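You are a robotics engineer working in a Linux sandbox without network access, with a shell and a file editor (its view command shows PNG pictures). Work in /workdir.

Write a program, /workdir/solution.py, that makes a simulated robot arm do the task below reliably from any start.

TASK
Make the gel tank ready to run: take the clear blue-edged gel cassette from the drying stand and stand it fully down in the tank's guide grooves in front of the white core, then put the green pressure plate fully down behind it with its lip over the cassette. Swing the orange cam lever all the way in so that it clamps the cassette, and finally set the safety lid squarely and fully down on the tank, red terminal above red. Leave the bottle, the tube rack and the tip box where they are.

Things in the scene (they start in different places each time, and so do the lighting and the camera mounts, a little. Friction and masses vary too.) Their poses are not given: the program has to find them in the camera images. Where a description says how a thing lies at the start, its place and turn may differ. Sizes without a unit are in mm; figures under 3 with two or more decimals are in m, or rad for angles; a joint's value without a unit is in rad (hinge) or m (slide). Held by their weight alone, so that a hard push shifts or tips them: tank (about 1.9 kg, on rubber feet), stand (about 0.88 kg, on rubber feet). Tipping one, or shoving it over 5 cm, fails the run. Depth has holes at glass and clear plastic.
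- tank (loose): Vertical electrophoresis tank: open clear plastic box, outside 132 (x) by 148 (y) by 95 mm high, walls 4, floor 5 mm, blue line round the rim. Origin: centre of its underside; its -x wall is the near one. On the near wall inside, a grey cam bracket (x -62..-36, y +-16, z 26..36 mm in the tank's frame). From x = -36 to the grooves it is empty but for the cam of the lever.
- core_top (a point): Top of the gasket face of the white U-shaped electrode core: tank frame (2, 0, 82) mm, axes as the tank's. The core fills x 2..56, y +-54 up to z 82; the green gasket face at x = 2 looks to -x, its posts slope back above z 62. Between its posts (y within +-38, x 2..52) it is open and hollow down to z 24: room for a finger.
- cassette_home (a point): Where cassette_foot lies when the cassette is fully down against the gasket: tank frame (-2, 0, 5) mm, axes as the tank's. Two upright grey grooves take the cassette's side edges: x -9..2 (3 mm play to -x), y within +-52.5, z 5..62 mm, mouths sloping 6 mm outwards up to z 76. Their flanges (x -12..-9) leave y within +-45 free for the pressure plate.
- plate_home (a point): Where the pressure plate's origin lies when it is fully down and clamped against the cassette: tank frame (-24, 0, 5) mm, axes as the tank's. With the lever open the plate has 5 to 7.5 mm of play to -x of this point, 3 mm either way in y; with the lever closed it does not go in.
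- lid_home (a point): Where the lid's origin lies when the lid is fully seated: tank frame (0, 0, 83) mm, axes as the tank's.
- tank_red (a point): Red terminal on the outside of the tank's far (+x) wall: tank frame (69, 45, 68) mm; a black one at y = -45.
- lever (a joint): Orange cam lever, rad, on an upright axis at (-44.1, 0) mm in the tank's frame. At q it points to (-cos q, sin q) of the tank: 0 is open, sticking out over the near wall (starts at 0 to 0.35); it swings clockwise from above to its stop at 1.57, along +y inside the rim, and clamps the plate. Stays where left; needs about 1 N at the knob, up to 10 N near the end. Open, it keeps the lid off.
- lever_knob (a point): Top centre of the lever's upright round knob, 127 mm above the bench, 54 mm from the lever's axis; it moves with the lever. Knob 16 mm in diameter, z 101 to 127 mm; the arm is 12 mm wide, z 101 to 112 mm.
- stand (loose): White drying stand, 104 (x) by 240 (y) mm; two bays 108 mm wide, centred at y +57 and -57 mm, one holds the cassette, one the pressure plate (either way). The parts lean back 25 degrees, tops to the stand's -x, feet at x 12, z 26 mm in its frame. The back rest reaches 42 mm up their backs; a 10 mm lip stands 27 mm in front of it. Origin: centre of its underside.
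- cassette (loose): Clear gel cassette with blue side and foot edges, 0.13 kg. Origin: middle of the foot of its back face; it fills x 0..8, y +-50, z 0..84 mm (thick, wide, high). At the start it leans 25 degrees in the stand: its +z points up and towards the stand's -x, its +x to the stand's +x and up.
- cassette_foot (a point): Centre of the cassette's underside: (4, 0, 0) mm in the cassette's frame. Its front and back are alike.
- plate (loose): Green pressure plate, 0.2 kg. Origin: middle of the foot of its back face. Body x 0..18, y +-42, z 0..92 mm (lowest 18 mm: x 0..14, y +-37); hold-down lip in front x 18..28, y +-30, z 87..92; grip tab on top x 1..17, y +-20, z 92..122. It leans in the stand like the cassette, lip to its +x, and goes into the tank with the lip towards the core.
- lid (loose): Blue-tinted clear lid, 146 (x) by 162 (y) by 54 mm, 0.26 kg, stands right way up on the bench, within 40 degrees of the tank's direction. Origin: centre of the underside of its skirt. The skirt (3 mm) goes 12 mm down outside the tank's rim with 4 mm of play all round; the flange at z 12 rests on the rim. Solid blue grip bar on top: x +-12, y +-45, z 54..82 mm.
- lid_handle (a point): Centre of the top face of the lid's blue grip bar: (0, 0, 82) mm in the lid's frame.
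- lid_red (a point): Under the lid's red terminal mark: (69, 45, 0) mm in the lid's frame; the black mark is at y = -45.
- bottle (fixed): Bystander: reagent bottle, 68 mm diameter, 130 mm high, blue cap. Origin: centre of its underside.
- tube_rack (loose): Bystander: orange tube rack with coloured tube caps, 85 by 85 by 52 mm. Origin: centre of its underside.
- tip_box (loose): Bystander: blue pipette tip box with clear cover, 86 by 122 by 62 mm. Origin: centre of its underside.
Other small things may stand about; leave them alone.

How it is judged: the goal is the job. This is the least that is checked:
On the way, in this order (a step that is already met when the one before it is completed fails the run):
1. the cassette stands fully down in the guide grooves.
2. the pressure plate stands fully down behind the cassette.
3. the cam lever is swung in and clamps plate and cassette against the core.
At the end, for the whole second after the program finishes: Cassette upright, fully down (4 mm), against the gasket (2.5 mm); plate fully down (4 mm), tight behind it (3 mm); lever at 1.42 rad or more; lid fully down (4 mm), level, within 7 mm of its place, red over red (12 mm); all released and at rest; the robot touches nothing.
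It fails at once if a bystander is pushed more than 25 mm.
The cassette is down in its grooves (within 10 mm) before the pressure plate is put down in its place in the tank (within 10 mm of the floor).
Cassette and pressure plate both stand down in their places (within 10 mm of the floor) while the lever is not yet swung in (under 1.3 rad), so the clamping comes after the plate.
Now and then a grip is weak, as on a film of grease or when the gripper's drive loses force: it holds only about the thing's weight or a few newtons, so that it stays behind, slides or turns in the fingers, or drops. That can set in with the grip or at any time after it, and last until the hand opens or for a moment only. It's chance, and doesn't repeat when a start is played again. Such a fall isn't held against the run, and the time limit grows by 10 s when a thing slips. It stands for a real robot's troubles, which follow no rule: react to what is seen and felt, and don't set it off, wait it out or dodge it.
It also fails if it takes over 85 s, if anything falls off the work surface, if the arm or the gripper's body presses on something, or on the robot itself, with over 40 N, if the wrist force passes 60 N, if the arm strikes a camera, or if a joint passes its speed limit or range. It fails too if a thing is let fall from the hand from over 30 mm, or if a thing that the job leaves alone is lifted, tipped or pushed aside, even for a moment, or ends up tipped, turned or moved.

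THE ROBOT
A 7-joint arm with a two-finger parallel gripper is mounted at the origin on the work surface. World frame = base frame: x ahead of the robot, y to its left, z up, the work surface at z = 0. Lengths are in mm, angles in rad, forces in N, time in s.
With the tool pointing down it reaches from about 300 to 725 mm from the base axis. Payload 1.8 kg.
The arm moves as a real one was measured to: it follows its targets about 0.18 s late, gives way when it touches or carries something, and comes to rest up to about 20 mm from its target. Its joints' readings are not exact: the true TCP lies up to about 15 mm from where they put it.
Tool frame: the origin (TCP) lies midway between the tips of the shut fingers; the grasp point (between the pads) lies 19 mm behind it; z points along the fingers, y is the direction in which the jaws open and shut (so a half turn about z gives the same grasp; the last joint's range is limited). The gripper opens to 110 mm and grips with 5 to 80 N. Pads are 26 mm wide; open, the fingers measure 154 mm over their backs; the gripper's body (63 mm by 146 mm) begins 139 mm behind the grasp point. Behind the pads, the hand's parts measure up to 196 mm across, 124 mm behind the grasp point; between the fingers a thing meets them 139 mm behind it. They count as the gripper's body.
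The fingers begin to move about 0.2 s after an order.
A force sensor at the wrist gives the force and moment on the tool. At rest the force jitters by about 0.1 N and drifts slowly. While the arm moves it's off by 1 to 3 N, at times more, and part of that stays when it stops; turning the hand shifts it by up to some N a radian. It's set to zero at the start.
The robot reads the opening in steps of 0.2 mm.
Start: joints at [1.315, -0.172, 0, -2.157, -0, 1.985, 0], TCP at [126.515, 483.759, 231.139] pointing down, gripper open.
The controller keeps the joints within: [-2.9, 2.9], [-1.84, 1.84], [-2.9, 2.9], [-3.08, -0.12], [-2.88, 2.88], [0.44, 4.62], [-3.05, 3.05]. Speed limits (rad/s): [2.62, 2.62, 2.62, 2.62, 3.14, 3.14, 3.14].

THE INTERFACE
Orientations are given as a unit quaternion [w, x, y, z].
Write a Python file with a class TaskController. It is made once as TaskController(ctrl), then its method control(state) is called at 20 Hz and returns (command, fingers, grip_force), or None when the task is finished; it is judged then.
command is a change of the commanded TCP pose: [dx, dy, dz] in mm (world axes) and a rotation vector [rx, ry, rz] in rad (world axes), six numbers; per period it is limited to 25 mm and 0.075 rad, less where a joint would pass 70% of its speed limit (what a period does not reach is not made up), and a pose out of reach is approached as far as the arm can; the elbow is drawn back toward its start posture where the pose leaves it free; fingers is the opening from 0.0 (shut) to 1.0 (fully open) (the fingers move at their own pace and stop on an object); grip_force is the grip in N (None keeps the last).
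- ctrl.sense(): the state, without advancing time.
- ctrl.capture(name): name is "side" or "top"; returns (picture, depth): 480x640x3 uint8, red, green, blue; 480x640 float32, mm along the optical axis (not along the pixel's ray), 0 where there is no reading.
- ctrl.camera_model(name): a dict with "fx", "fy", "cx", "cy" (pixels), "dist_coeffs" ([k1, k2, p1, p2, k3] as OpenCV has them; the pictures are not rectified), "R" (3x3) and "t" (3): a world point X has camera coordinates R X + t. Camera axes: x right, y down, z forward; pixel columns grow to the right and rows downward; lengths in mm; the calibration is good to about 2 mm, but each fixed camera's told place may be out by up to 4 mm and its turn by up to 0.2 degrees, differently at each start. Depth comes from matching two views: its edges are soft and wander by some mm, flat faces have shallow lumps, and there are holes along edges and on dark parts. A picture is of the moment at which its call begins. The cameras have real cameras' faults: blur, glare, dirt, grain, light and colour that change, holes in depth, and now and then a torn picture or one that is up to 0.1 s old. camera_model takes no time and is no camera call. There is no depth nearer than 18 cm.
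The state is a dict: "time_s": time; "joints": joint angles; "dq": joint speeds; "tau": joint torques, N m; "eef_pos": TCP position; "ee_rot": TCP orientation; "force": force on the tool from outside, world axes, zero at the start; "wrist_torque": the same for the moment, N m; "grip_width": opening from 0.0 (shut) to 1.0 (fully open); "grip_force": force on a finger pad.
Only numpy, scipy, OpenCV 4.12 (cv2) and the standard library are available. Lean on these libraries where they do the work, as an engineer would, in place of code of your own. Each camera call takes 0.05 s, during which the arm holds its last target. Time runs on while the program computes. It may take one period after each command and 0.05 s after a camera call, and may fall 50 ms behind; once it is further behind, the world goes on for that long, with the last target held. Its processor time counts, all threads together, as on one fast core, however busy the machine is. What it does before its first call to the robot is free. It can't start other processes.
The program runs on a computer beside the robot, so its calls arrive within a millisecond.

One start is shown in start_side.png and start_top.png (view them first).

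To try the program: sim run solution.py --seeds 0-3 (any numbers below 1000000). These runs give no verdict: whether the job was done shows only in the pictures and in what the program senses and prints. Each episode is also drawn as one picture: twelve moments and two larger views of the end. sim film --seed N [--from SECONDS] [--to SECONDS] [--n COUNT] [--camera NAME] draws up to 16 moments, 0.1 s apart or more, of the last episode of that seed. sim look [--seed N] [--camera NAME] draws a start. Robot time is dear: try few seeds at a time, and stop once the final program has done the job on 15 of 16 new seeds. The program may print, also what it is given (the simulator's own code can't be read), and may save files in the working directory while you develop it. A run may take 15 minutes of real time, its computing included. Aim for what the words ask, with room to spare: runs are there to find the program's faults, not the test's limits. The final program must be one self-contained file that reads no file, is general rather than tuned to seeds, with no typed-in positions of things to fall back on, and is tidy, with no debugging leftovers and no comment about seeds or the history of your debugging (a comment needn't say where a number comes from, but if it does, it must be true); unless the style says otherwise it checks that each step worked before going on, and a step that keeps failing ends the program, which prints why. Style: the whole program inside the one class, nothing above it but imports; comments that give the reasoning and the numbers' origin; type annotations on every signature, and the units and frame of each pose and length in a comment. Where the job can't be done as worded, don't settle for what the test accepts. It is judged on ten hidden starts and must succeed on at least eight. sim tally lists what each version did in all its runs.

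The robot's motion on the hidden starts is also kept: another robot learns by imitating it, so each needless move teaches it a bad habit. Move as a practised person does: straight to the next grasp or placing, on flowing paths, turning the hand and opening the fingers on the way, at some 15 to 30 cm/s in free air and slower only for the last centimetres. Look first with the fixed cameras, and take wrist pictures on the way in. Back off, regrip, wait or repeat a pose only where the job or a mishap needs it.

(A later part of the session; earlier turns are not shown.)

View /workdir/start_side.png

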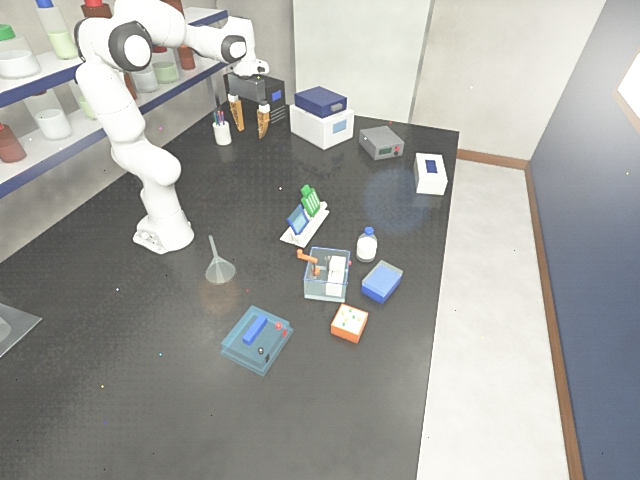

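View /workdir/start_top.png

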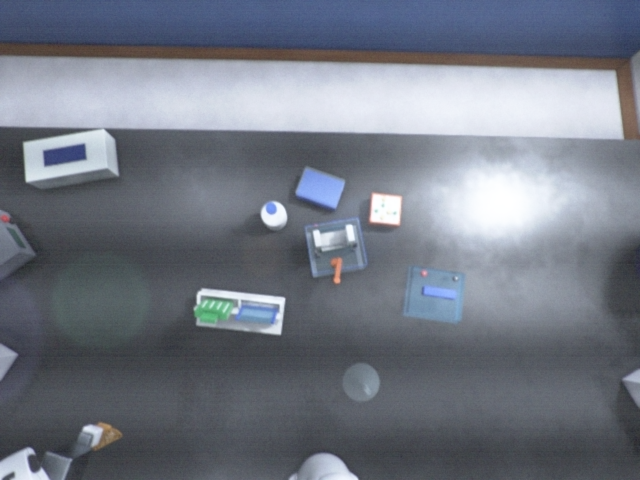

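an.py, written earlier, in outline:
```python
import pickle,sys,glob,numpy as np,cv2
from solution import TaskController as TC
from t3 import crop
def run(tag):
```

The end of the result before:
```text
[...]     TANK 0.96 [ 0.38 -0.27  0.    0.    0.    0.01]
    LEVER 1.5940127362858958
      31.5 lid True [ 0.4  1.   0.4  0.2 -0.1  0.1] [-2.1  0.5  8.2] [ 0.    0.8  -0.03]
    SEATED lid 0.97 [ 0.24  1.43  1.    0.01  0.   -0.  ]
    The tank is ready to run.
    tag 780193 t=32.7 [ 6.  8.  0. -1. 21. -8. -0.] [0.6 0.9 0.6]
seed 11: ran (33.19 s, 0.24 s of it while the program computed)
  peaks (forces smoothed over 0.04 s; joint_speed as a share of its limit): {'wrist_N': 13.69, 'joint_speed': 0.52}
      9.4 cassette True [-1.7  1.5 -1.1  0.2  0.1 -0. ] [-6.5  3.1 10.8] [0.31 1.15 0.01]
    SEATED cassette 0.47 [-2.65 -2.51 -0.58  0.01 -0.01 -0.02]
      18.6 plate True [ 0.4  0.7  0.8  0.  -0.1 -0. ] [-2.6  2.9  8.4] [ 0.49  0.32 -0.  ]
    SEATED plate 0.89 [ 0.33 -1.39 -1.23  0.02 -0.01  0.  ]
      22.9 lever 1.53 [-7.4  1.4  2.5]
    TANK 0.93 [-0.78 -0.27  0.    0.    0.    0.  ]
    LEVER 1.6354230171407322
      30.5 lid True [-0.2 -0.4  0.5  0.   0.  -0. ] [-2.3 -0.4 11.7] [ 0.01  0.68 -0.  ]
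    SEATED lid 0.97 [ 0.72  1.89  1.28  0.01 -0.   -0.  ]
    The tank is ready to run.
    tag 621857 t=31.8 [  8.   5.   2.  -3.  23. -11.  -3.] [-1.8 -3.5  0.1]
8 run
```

```bash
cd /workdir; cat > sl.py <<'E'
from an import *
d,t=run(sys.argv[1]); a,b=map(float,sys.argv[2:4]); k=int(sys.argv[4]) if len(sys.argv)>4 else 2
for l in [l for l in d['log'] if a<=l['st']['time_s']<=b][::k]:
    s=l['st']; G=t.difference(l['in_hand']@t.grasp_pose(l['held']),np.eye(4))*[1,1,1,57,57,57] if l['held'] else ''
    print('%.2f'%s['time_s'],l['hand'][:3,3].round(),'F',s['force'],'T',(s['wrist_torque']*100).round(),'w %.1f g %.1f'%(s['grip_width']*110,s['grip_force']),G)
E
for a in "501726 14.5 17.5" "501726 19.5 23 3" "455181 13 18 3" "292120 15.5 22.5 4" "508160 14 16.5" "508160 18.5 22.5 4"; do echo $a; python3 sl.py $a; done; python3 an.py 455181 im 13 21 1; cp a.png b.png; python3 an.py 292120 im 15 25 1; cp a.png c.png;  python3 an.py 508160 im 14 24 1
```

View /workdir/b.png

View /workdir/c.png

View /workdir/a.png

```text
501726 14.5 17.5
14.52 [ 515. -301.  120.] F [-0.1  0.   0.4] T [  6. 100.  -2.] w 67.9 g 0.0 
14.62 [ 515. -302.  120.] F [-0.2  0.2  0.1] T [  5. 104.  -1.] w 59.0 g 0.0 
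14.72 [ 515. -302.  120.] F [ 0.1  0.3 -1.1] T [  4. 113.  -2.] w 37.3 g 40.0 [-0.3  0.   0.9 -0.  -0.  -0. ]
14.82 [ 515. -302.  120.] F [-0.7  0.4  0.3] T [ 20. 117.   8.] w 37.3 g 40.0 [-0.3  0.   0.9 -0.  -0.  -0. ]
14.92 [ 515. -302.  120.] F [ 0.  -0.1 -0.9] T [ -2. 118.  -5.] w 38.6 g 8.9 [-0.3  0.   0.9 -0.  -0.  -0. ]
15.02 [ 515. -302.  120.] F [-0.1 -0.2 -0.9] T [ -4. 110.  -5.] w 38.8 g 7.3 [-0.3  0.   0.9 -0.  -0.  -0. ]
15.12 [ 515. -302.  120.] F [-0.3  0.2 -0.9] T [ -3. 118.  -5.] w 38.8 g 7.3 [-0.3  0.   0.9 -0.  -0.  -0. ]
15.22 [ 515. -303.  121.] F [-0.1  0.8 -1.5] T [ 24. 114.   8.] w 38.8 g 7.3 [-0.3  0.   0.9 -0.  -0.  -0. ]
15.37 [ 514. -303.  128.] F [ 1.   0.1 -1.3] T [ 17. 110.   5.] w 38.3 g 7.3 [-0.2  0.   1.8 -0.   0.3 -0.1]
15.52 [ 511. -303.  144.] F [-0.3 -0.  -1.2] T [  9. 108.   0.] w 15.7 g 0.0 [-0.4  0.   1.3 -0.   0.2 -0.1]
15.62 [ 509. -304.  160.] F [-0.6  0.  -0.1] T [  4. 104.  -1.] w 2.0 g 0.0 
15.72 [ 510. -304.  173.] F [-0.5 -0.5  4.5] T [-2. 79. -5.] w 0.5 g 0.0 
15.82 [ 513. -304.  168.] F [-0.9  1.1  1.6] T [11. 89.  1.] w 9.5 g 0.0 
15.92 [ 511. -305.  152.] F [ 0.2 -0.5 -2.3] T [  3. 115.  -2.] w 43.3 g 0.0 
16.02 [ 510. -304.  144.] F [-0.2 -0.1 -2.6] T [ 10. 120.   3.] w 52.8 g 0.0 
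16.12 [ 512. -304.  147.] F [ 0.6  0.5 -0.6] T [  9. 101.  -0.] w 53.8 g 0.0 
16.22 [ 513. -305.  152.] F [ 0.2  0.3 -0. ] T [ 7. 96. -1.] w 54.0 g 0.0 
16.32 [ 512. -306.  155.] F [ 0.2  0.1 -0.8] T [  8. 105.   1.] w 54.0 g 0.0 
16.42 [ 509. -306.  161.] F [-0.1  0.7 -1. ] T [  9. 107.   0.] w 54.0 g 0.0 
16.52 [ 506. -306.  172.] F [ 0.1 -0.  -0.3] T [  6. 102.  -0.] w 54.0 g 0.0 
16.62 [ 501. -305.  185.] F [ 1.2 -0.8 -0.2] T [  7. 100.   1.] w 54.0 g 0.0 
16.72 [ 496. -306.  194.] F [-0.   0.2  0.2] T [  7. 101.   1.] w 54.0 g 0.0 
16.92 [ 490. -305.  198.] F [-0.1  0.2  0.3] T [  7. 107.   0.] w 54.0 g 0.0 
17.12 [ 490. -302.  195.] F [-0.5  0.5 -0.2] T [ 12. 106.   3.] w 54.0 g 0.0 
17.22 [ 489. -302.  195.] F [-0.1  0.3  0. ] T [  5. 102.  -2.] w 54.0 g 0.0 
17.32 [ 486. -301.  196.] F [-0.8  0.9  0.2] T [  6. 110.   0.] w 65.7 g 0.0 
17.47 [ 487. -300.  198.] F [-0.3  0.1  0.5] T [ 6. 93.  1.] w 67.9 g 0.0 
501726 19.5 23 3
19.57 [ 516. -305.  126.] F [-0.   0.1 -2.4] T [-14.  79.  -2.] w 37.1 g 18.0 [-3.4  0.   5.9 -0.1 11.1 -0.2]
19.77 [ 512. -304.  146.] F [-1.7  0.6 -3.9] T [-8. 95.  0.] w 34.6 g 40.0 [-3.4  0.   5.9 -0.1 11.1 -0.2]
19.92 [ 512. -304.  173.] F [ 0.3 -1.  -1.1] T [-16.  66.  -3.] w 34.6 g 40.0 [-3.4  0.   5.9 -0.1 11.1 -0.2]
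20.07 [ 507. -302.  197.] F [ 0.1  0.4 -1.4] T [-6. 78.  3.] w 34.6 g 40.0 [-3.4  0.   5.9 -0.1 11.1 -0.2]
20.22 [ 511. -302.  219.] F [ 1.7  0.9 -0.9] T [-13.  20.  -2.] w 34.6 g 40.0 [-3.4  0.   5.9 -0.1 11.1 -0.2]
20.37 [ 509. -300.  235.] F [-0.3 -1.3 -1.3] T [-34.  49.  -2.] w 34.6 g 40.0 [-3.4  0.   5.9 -0.1 11.1 -0.2]
20.52 [ 515. -284.  243.] F [-0.3 -1.7 -0.8] T [-45.  25.  -3.] w 34.6 g 40.0 [-3.4  0.   5.9 -0.1 11.1 -0.2]
20.67 [ 523. -247.  243.] F [-0.6 -0.6 -1.3] T [-27.  24.  -0.] w 34.6 g 40.0 [-3.4  0.   5.9 -0.1 11.1 -0.2]
20.82 [ 534. -201.  244.] F [ 0.2 -0.1 -2.4] T [-3. -6. -1.] w 34.6 g 40.0 [-3.4  0.   5.9 -0.1 11.1 -0.2]
20.97 [ 541. -160.  249.] F [ 1.1  0.7 -2.3] T [-6. -6.  1.] w 34.6 g 40.0 [-3.4  0.   5.9 -0.1 11.1 -0.2]
21.12 [ 547. -121.  254.] F [-0.7  0.1 -1.7] T [-12.  -5.  -1.] w 34.6 g 40.0 [-3.4  0.   5.9 -0.1 11.1 -0.2]
21.27 [557. -80. 251.] F [-0.8  1.1 -1.2] T [-10. -23.  -1.] w 34.6 g 40.0 [-3.4  0.   5.9 -0.1 11.1 -0.2]
21.42 [568. -38. 247.] F [ 0.5  0.9 -2.3] T [ -7. -38.  -2.] w 34.6 g 40.0 [-3.4  0.   5.9 -0.1 11.1 -0.2]
21.57 [577.   2. 245.] F [-1.1  1.1 -1.7] T [ -1. -49.  -3.] w 34.6 g 40.0 [-3.4  0.   5.9 -0.1 11.1 -0.2]
21.72 [585.  35. 243.] F [-0.6  1.9 -2.1] T [ 17. -54.  -5.] w 34.6 g 40.0 [-3.4  0.   5.9 -0.1 11.1 -0.2]
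21.92 [588.  53. 234.] F [ 0.6  1.8 -2. ] T [ 14. -76.  -5.] w 34.6 g 40.0 [-3.7  0.  10.5 -0.1  8.6 -0.2]
22.12 [593.  50. 228.] F [ 0.   0.1 -1.4] T [-17. -56.   1.] w 34.6 g 40.0 [-3.7  0.  10.3 -0.1  8.4 -0.3]
22.27 [596.  51. 218.] F [ 1.4  0.2 -2.6] T [-11. -62.  -2.] w 34.6 g 40.0 [-3.7  0.  10.3 -0.1  8.4 -0.3]
22.42 [591.  54. 206.] F [-0.1  1.2 -2.8] T [ -0. -36.  -0.] w 34.6 g 40.0 [-3.7  0.  10.3 -0.1  8.4 -0.3]
22.57 [591.  52. 197.] F [ 0.5  0.3 -2.3] T [ -7. -48.  -2.] w 34.6 g 40.0 [-3.7  0.  10.3 -0.1  8.4 -0.3]
22.72 [590.  51. 186.] F [-0.3 -0.2 -1.4] T [-10. -45.  -1.] w 34.6 g 40.0 [-3.7  0.  10.3 -0.1  8.4 -0.3]
22.87 [588.  51. 175.] F [-0.2  0.2 -2.1] T [ -4. -43.  -1.] w 34.6 g 40.0 [-3.7  0.  10.3 -0.1  8.4 -0.3]
455181 13 18 3
13.01 [602. 340. 127.] F [-0.2 -0.8 -0.3] T [14. 95. -1.] w 67.9 g 0.0 
13.16 [604. 341. 121.] F [ 0.1  0.1 -0.9] T [19. 99.  0.] w 67.9 g 0.0 
13.31 [605. 342. 120.] F [ 0.1 -0.3 -0.2] T [16. 97. -2.] w 67.9 g 0.0 
13.46 [606. 342. 121.] F [ 0.2 -0.3  0.3] T [18. 98. -1.] w 59.0 g 0.0 
13.61 [606. 341. 121.] F [-1.1 -0.8  1.5] T [  0. 117. -13.] w 37.6 g 40.0 [-1.6  0.   1.4 -0.  -0.2  0. ]
13.76 [606. 341. 121.] F [-0.1 -0.2 -0.4] T [ 29. 119.   1.] w 37.6 g 40.0 [-1.6  0.   1.4 -0.  -0.2  0. ]
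13.91 [606. 341. 121.] F [ 0.2 -0.3 -0.4] T [ 22. 106.  -0.] w 37.6 g 40.0 [-1.6  0.   1.4 -0.  -0.2  0. ]
14.06 [606. 342. 121.] F [ 1.2 -0.7 -2.3] T [10. 95.  1.] w 37.6 g 40.0 [-1.6  0.   1.4 -0.  -0.2  0. ]
14.26 [604. 346. 131.] F [ 0.7  0.1 -3.4] T [ 29. 131.   3.] w 37.6 g 40.0 [-1.6 -0.   0.9 -0.  -0.7  0.1]
14.46 [598. 346. 157.] F [ 0.2 -0.3 -2.1] T [ 20. 132.  -0.] w 36.6 g 40.0 [-1.6 -0.   0.9 -0.  -0.7  0.1]
14.61 [597. 345. 181.] F [ 0.2 -0.4 -1.6] T [ 22. 133.  -0.] w 36.6 g 40.0 [-1.6 -0.   0.9 -0.  -0.7  0.1]
14.76 [597. 343. 204.] F [ 0.6  0.2 -1.4] T [ 16. 125.  -2.] w 36.3 g 40.0 [-1.6 -0.   0.9 -0.  -0.7  0.1]
14.91 [594. 341. 222.] F [ 0.4  0.3 -1.8] T [ 30. 114.   6.] w 36.3 g 40.0 [-1.6 -0.   0.9 -0.  -0.7  0.1]
15.06 [588. 330. 234.] F [-0.3  2.2 -2.2] T [ 37. 129.   5.] w 36.3 g 40.0 [-1.6 -0.   0.9 -0.  -0.7  0.1]
15.21 [586. 305. 245.] F [-0.7  1.4 -1.4] T [ 51. 101.  13.] w 36.3 g 40.0 [-1.6 -0.   0.9 -0.  -0.7  0.1]
15.36 [579. 257. 246.] F [ 1.  -1.2 -2.4] T [ 6. 92. -5.] w 36.3 g 40.0 [-1.6 -0.   0.9 -0.  -0.7  0.1]
15.51 [567. 215. 244.] F [ 0.  -0.9 -3.7] T [ 7. 85. -4.] w 36.3 g 40.0 [-1.6 -0.   0.9 -0.  -0.7  0.1]
15.66 [556. 178. 245.] F [ 0.1 -1.  -2.3] T [18. 74.  0.] w 36.3 g 40.0 [-1.6 -0.   0.9 -0.  -0.7  0.1]
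15.81 [547. 139. 244.] F [ 0.7 -0.9 -2.3] T [13. 57. -1.] w 36.3 g 40.0 [-1.6 -0.   0.9 -0.  -0.7  0.1]
15.96 [539.  98. 244.] F [-0.3 -0.6 -2.5] T [ 1. 37. -2.] w 36.3 g 40.0 [-1.6 -0.   0.9 -0.  -0.7  0.1]
16.11 [529.  60. 243.] F [ 0.1 -0.7 -1.4] T [ 5. 31.  0.] w 36.3 g 40.0 [-1.6 -0.   0.9 -0.  -0.7  0.1]
16.26 [520.  23. 242.] F [ 1.1 -1.  -2.1] T [-9. 17. -2.] w 36.3 g 40.0 [-1.6 -0.   0.9 -0.  -0.7  0.1]
16.46 [512. -12. 240.] F [ 1.  -1.8 -1.4] T [-28.  15.  -1.] w 36.3 g 40.0 [ -1.3  -0.   -1.8  -0.  -15.8   0.2]
16.66 [513. -17. 228.] F [-0.1 -0.4 -0.9] T [ 3. 23. -1.] w 36.3 g 40.0 [ -0.8  -0.   -2.1  -0.  -15.7   0.3]
16.81 [518. -17. 214.] F [-0.1 -0.  -1. ] T [13. 11.  1.] w 36.3 g 40.0 [ -0.8  -0.   -2.1  -0.  -15.7   0.3]
17.01 [523. -20. 206.] F [1.6 0.2 9.3] T [-2.  2. -2.] w 36.6 g 40.0 [ -0.8  -0.   -4.3  -0.  -22.5   0.3]
17.21 [509. -18. 201.] F [ 0.9 -0.6 -5. ] T [ 2.  8. -3.] w 36.6 g 40.0 [-7.6 -0.  -1.  -0.  -9.6  0.2]
17.41 [526. -19. 212.] F [ 0.8 -0.1 -0.4] T [ 4. 48. -2.] w 36.6 g 40.0 [ -8.4  -0.   10.2  -0.  -17.9   0.2]
17.61 [527. -18. 209.] F [ 0.5 -0.1 -3.5] T [ 9. 51. -0.] w 36.6 g 40.0 [ -8.5  -0.1  10.9   0.  -18.5   0.3]
17.81 [528. -18. 225.] F [ 0.9 -0.1 -1.2] T [ 9. 54. -0.] w 36.6 g 40.0 [ -8.7  -0.1  10.5   0.1 -18.3   0.3]
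17.96 [520. -19. 226.] F [-0.5 -0.9 -1.6] T [ 3. 81. -4.] w 36.6 g 40.0 [ -8.7  -0.1  10.5   0.1 -18.3   0.3]
292120 15.5 22.5 4
15.53 [ 494. -411.  137.] F [-1.1 -0.5 -0.4] T [-11. 105.  -1.] w 67.9 g 0.0 
15.73 [ 501. -410.  126.] F [ 0.6 -0.7 -0.8] T [ -6. 100.   1.] w 67.9 g 0.0 
15.93 [ 503. -410.  119.] F [-0.4 -0.2 -0.3] T [ -7. 105.   0.] w 67.9 g 0.0 
16.13 [ 504. -412.  120.] F [-0.2 -0.3 -0.2] T [ -8. 102.  -1.] w 59.0 g 0.0 
16.33 [ 505. -412.  120.] F [-1.3  0.5  0.6] T [ 10. 118.  11.] w 37.3 g 40.0 [-0.5  0.   0.8  0.  -0.1  0. ]
16.53 [ 505. -412.  120.] F [-0.9  0.2 -0.1] T [  0. 131.   6.] w 37.3 g 40.0 [-0.5  0.   0.8  0.  -0.1  0. ]
16.73 [ 505. -412.  121.] F [ 0.4  0.2 -1.8] T [  2. 116.   5.] w 38.1 g 12.5 [-0.5  0.   0.8  0.  -0.1  0. ]
17.03 [ 499. -416.  144.] F [-0.2  0.1 -3. ] T [-11. 145.  -0.] w 35.6 g 40.0 [-0.4  0.   2.7  0.   0.  -0. ]
17.23 [ 496. -415.  175.] F [ 0.1 -0.9 -0.9] T [-12. 129.  -2.] w 35.6 g 40.0 [-0.4  0.   2.7  0.   0.  -0. ]
17.43 [ 496. -413.  205.] F [-0.3 -0.9 -1.2] T [-10. 127.  -0.] w 35.6 g 40.0 [-0.4  0.   2.7  0.   0.  -0. ]
17.63 [ 492. -407.  228.] F [-1.1 -1.3 -2.5] T [-16. 151.  -3.] w 35.6 g 40.0 [-0.4  0.   2.7  0.   0.  -0. ]
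17.83 [ 498. -383.  244.] F [ 0.2 -3.1 -2.1] T [-42. 117. -16.] w 35.6 g 40.0 [-0.4  0.   2.7  0.   0.  -0. ]
18.03 [ 507. -321.  246.] F [ 1.5 -0.6 -1.1] T [ -2. 105.   2.] w 35.6 g 40.0 [-0.4  0.   2.7  0.   0.  -0. ]
18.23 [ 512. -262.  245.] F [ 0.5  0.  -0.8] T [-4. 91.  0.] w 35.6 g 40.0 [-0.4  0.   2.7  0.   0.  -0. ]
18.43 [ 515. -207.  244.] F [-1.  -0.2 -0.4] T [-5. 90. -0.] w 35.6 g 40.0 [-0.4  0.   2.7  0.   0.  -0. ]
18.63 [ 524. -151.  244.] F [ 1.3 -0.5 -2.2] T [ 0. 60. -0.] w 35.6 g 40.0 [-0.4  0.   2.7  0.   0.  -0. ]
18.83 [528. -97. 246.] F [ 1.5  0.4 -0.2] T [-1. 58. -1.] w 35.6 g 40.0 [-0.4  0.   2.7  0.   0.  -0. ]
19.03 [535. -42. 250.] F [ 0.3  0.4 -1.7] T [ 4. 45.  0.] w 35.6 g 40.0 [-0.4  0.   2.7  0.   0.  -0. ]
19.23 [546.  13. 245.] F [-0.1 -0.6 -1.7] T [ 3. 25.  0.] w 35.6 g 40.0 [-0.4  0.   2.7  0.   0.  -0. ]
19.43 [555.  67. 242.] F [-0.1 -0.4 -2. ] T [10.  8. -1.] w 35.6 g 40.0 [-0.4  0.   2.7  0.   0.  -0. ]
19.68 [561. 111. 235.] F [ 0.6  1.5 -1.7] T [28. -8. -1.] w 35.6 g 40.0 [-0.6  0.1  3.3  0.   0.3 -0. ]
19.93 [561. 112. 223.] F [-0.1 -0.1 -1.8] T [-4. -4.  0.] w 35.6 g 40.0 [-0.7  0.   3.1  0.1  0.5 -0. ]
20.13 [565. 113. 213.] F [-0.1  0.6 -0.8] T [  0. -12.  -1.] w 35.6 g 40.0 [-0.7  0.   3.1  0.1  0.5 -0. ]
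20.33 [564. 116. 196.] F [-0.6  0.2 -1.7] T [ 4.  1. -0.] w 35.6 g 40.0 [-0.7  0.   3.1  0.1  0.5 -0. ]
20.53 [564. 114. 182.] F [-0.5 -0.6 -1.6] T [-3. -6. -0.] w 35.6 g 40.0 [-0.7  0.   3.1  0.1  0.5 -0. ]
20.73 [564. 115. 168.] F [-0.6 -0.3 -2. ] T [ 2. -1.  1.] w 35.6 g 40.0 [-0.7  0.   3.1  0.1  0.5 -0. ]
20.98 [569. 115. 158.] F [-0.1 -0.7  6.9] T [-5. 13.  0.] w 35.6 g 40.0 [-0.8  0.   3.1  0.1  0.2  0. ]
21.23 [567. 116. 159.] F [-0.6 -0.3 -1.8] T [ 3. 14. -1.] w 35.6 g 40.0 [-1.3  0.1  3.2  0.1 -0.1  0.1]
21.53 [568. 115. 162.] F [-0.1 -0.7 -2.1] T [-1.  3. -1.] w 35.6 g 40.0 [  1.9   0.   -3.    0.1 -11.8   0.1]
21.78 [569. 117. 168.] F [ 0.6 -0.8 -1.8] T [ 3. 15.  1.] w 35.6 g 40.0 [ 1.2  0.  -0.4  0.1 -5.5  0.1]
21.98 [563. 119. 164.] F [-0.6  0.8 -1.2] T [15. 46.  1.] w 35.6 g 40.0 [ 1.2  0.  -0.4  0.1 -5.5  0.1]
22.28 [561. 115. 156.] F [-1.  -1.8 -3. ] T [ 2. 55. -1.] w 35.6 g 40.0 [ 1.1  0.  -1.5  0.2 -6.3  0.1]
508160 14 16.5
14.04 [571. 292. 119.] F [-1.  -0.   0.7] T [-17. 108.   4.] w 37.6 g 40.0 [0. 0. 1. 0. 0. 0.]
14.14 [571. 292. 119.] F [-1.4 -0.4  0.8] T [-31. 117.  -2.] w 37.6 g 40.0 [0. 0. 1. 0. 0. 0.]
14.24 [571. 292. 120.] F [-0.6 -0.2 -1. ] T [-20. 118.   5.] w 38.8 g 9.4 [0. 0. 1. 0. 0. 0.]
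14.34 [571. 292. 119.] F [-0.5 -0.1 -0.6] T [-20. 119.   7.] w 39.1 g 7.8 [0. 0. 1. 0. 0. 0.]
14.44 [571. 292. 119.] F [-0.6 -0.9 -0.1] T [-42. 110.  -4.] w 39.1 g 7.7 [0. 0. 1. 0. 0. 0.]
14.54 [572. 292. 120.] F [ 0.1 -0.7 -1.7] T [-50. 113.  -6.] w 39.1 g 7.7 [0. 0. 1. 0. 0. 0.]
14.69 [572. 292. 129.] F [ 0.4 -1.  -1.1] T [-39. 103.  -3.] w 38.6 g 7.7 [-0.6  0.   1.1 -0.  -1.1  0.1]
14.84 [570. 292. 146.] F [-0.1 -1.1 -0.7] T [-48. 101.  -7.] w 34.6 g 7.4 [-0.6  0.   1.1 -0.  -1.1  0.1]
14.94 [569. 292. 161.] F [ 0.4 -0.   0.2] T [-29.  98.   1.] w 4.5 g 0.0 
15.04 [568. 293. 173.] F [-0.2  1.   4.6] T [-10.  65.   5.] w 0.5 g 0.0 
15.14 [570. 292. 167.] F [ 0.3 -0.2  2.5] T [-26.  92.   1.] w 9.5 g 0.0 
15.24 [570. 291. 152.] F [-0.6 -0.6 -2.2] T [-35. 110.  -0.] w 43.3 g 0.0 
15.34 [570. 291. 146.] F [-0.3 -0.8 -2.6] T [-42. 118.  -1.] w 52.8 g 0.0 
15.44 [572. 293. 150.] F [-0.1 -0.3 -0.6] T [-27.  96.   1.] w 53.8 g 0.0 
15.54 [573. 295. 153.] F [-0.3 -0.1  0.1] T [-24.  95.   2.] w 54.0 g 0.0 
15.64 [571. 293. 155.] F [-0.2 -0.7 -0.6] T [-33. 107.  -0.] w 54.0 g 0.0 
15.74 [570. 293. 162.] F [ 0.1 -0.5 -0.7] T [-30. 105.  -0.] w 54.0 g 0.0 
15.84 [567. 292. 174.] F [ 0.  -0.5  0.1] T [-27.  95.   2.] w 54.0 g 0.0 
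15.94 [561. 291. 186.] F [-0.3 -0.4  1.1] T [-26.  95.   1.] w 54.0 g 0.0 
16.04 [555. 289. 194.] F [-1.  -0.6  0.7] T [-28. 102.   1.] w 54.0 g 0.0 
16.24 [549. 286. 198.] F [-0.5 -0.4  0.1] T [-30. 103.   1.] w 54.0 g 0.0 
16.44 [548. 284. 196.] F [-0.2 -0.6 -0.1] T [-32. 104.  -0.] w 54.0 g 0.0 
508160 18.5 22.5 4
18.54 [568. 299. 117.] F [-0.4 -0.6 -0.6] T [-30. 102.  -1.] w 36.8 g 40.0 [-0.4  0.   1.1 -0.   0.   0. ]
18.74 [568. 299. 117.] F [-0.2 -0.5 -1.4] T [-34. 105.  -2.] w 36.8 g 40.0 [-0.4  0.   1.1 -0.   0.   0. ]
18.99 [565. 299. 127.] F [-0.7 -0.1 -3.5] T [-36. 127.   1.] w 36.8 g 40.0 [ 0.1 -0.   0.5  0.  -0.1  0.2]
19.24 [560. 298. 163.] F [-1.7 -1.3 -2.3] T [-36. 127.   2.] w 36.8 g 40.0 [-0.1 -0.   0.4  0.  -0.5  0.3]
19.44 [560. 298. 194.] F [-0.4 -0.1 -2.6] T [-39. 123.  -1.] w 36.8 g 40.0 [-0.1 -0.   0.4  0.  -0.5  0.3]
19.64 [559. 296. 221.] F [-0.9  0.  -1.7] T [-22. 114.   6.] w 36.8 g 40.0 [-0.1 -0.   0.4  0.  -0.5  0.3]
19.84 [552. 276. 235.] F [-0.2  2.  -2.1] T [-14. 121.   9.] w 36.8 g 40.0 [-0.1 -0.   0.4  0.  -0.5  0.3]
20.04 [552. 232. 242.] F [ 0.5  0.9 -2.3] T [-16. 101.   6.] w 36.8 g 40.0 [-0.1 -0.   0.4  0.  -0.5  0.3]
20.24 [551. 175. 243.] F [ 1.4 -1.5 -2.9] T [-32.  83.  -3.] w 36.8 g 40.0 [-0.1 -0.   0.4  0.  -0.5  0.3]
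20.44 [547. 125. 244.] F [ 0.1  0.8 -2.3] T [-13.  78.   2.] w 36.8 g 40.0 [-0.1 -0.   0.4  0.  -0.5  0.3]
20.64 [544.  71. 248.] F [ 1.3 -0.8 -1.9] T [-11.  55.   1.] w 36.8 g 40.0 [-0.1 -0.   0.4  0.  -0.5  0.3]
20.84 [539.  17. 248.] F [ 0.2  0.4 -2.4] T [-8. 51.  1.] w 36.8 g 40.0 [-0.1 -0.   0.4  0.  -0.5  0.3]
21.04 [539. -36. 243.] F [-0.3 -2.  -2. ] T [-11.  24.   2.] w 36.8 g 40.0 [-0.1 -0.   0.4  0.  -0.5  0.3]
21.29 [539. -82. 233.] F [ 0.  -2.1 -2.9] T [-29.   1.  -0.] w 36.8 g 40.0 [ 0.3 -0.1 -0.   0.   0.3  0.4]
21.54 [537. -85. 221.] F [-0.7 -0.4 -2.8] T [3. 6. 1.] w 36.8 g 40.0 [ 0.9 -0.1 -0.7  0.   0.7  0.5]
21.74 [535. -86. 211.] F [-0.4 -0.5 -2.1] T [8. 2. 1.] w 36.8 g 40.0 [ 0.9 -0.1 -0.7  0.   0.7  0.5]
21.94 [535. -90. 194.] F [-0.3 -0.8 -2.6] T [-2.  1.  1.] w 36.8 g 40.0 [ 0.9 -0.1 -0.7  0.   0.7  0.5]
22.19 [536. -90. 182.] F [-0.9 -0.5 -1. ] T [-1. 23.  3.] w 36.8 g 40.0 [ 1.3 -0.1 -1.1  0.   0.7  0.6]
22.44 [536. -86. 186.] F [-0.2  0.1 -1.2] T [11. 15.  0.] w 36.8 g 40.0 [ 1.5 -0.1 -1.2  0.   0.7  0.7]
```

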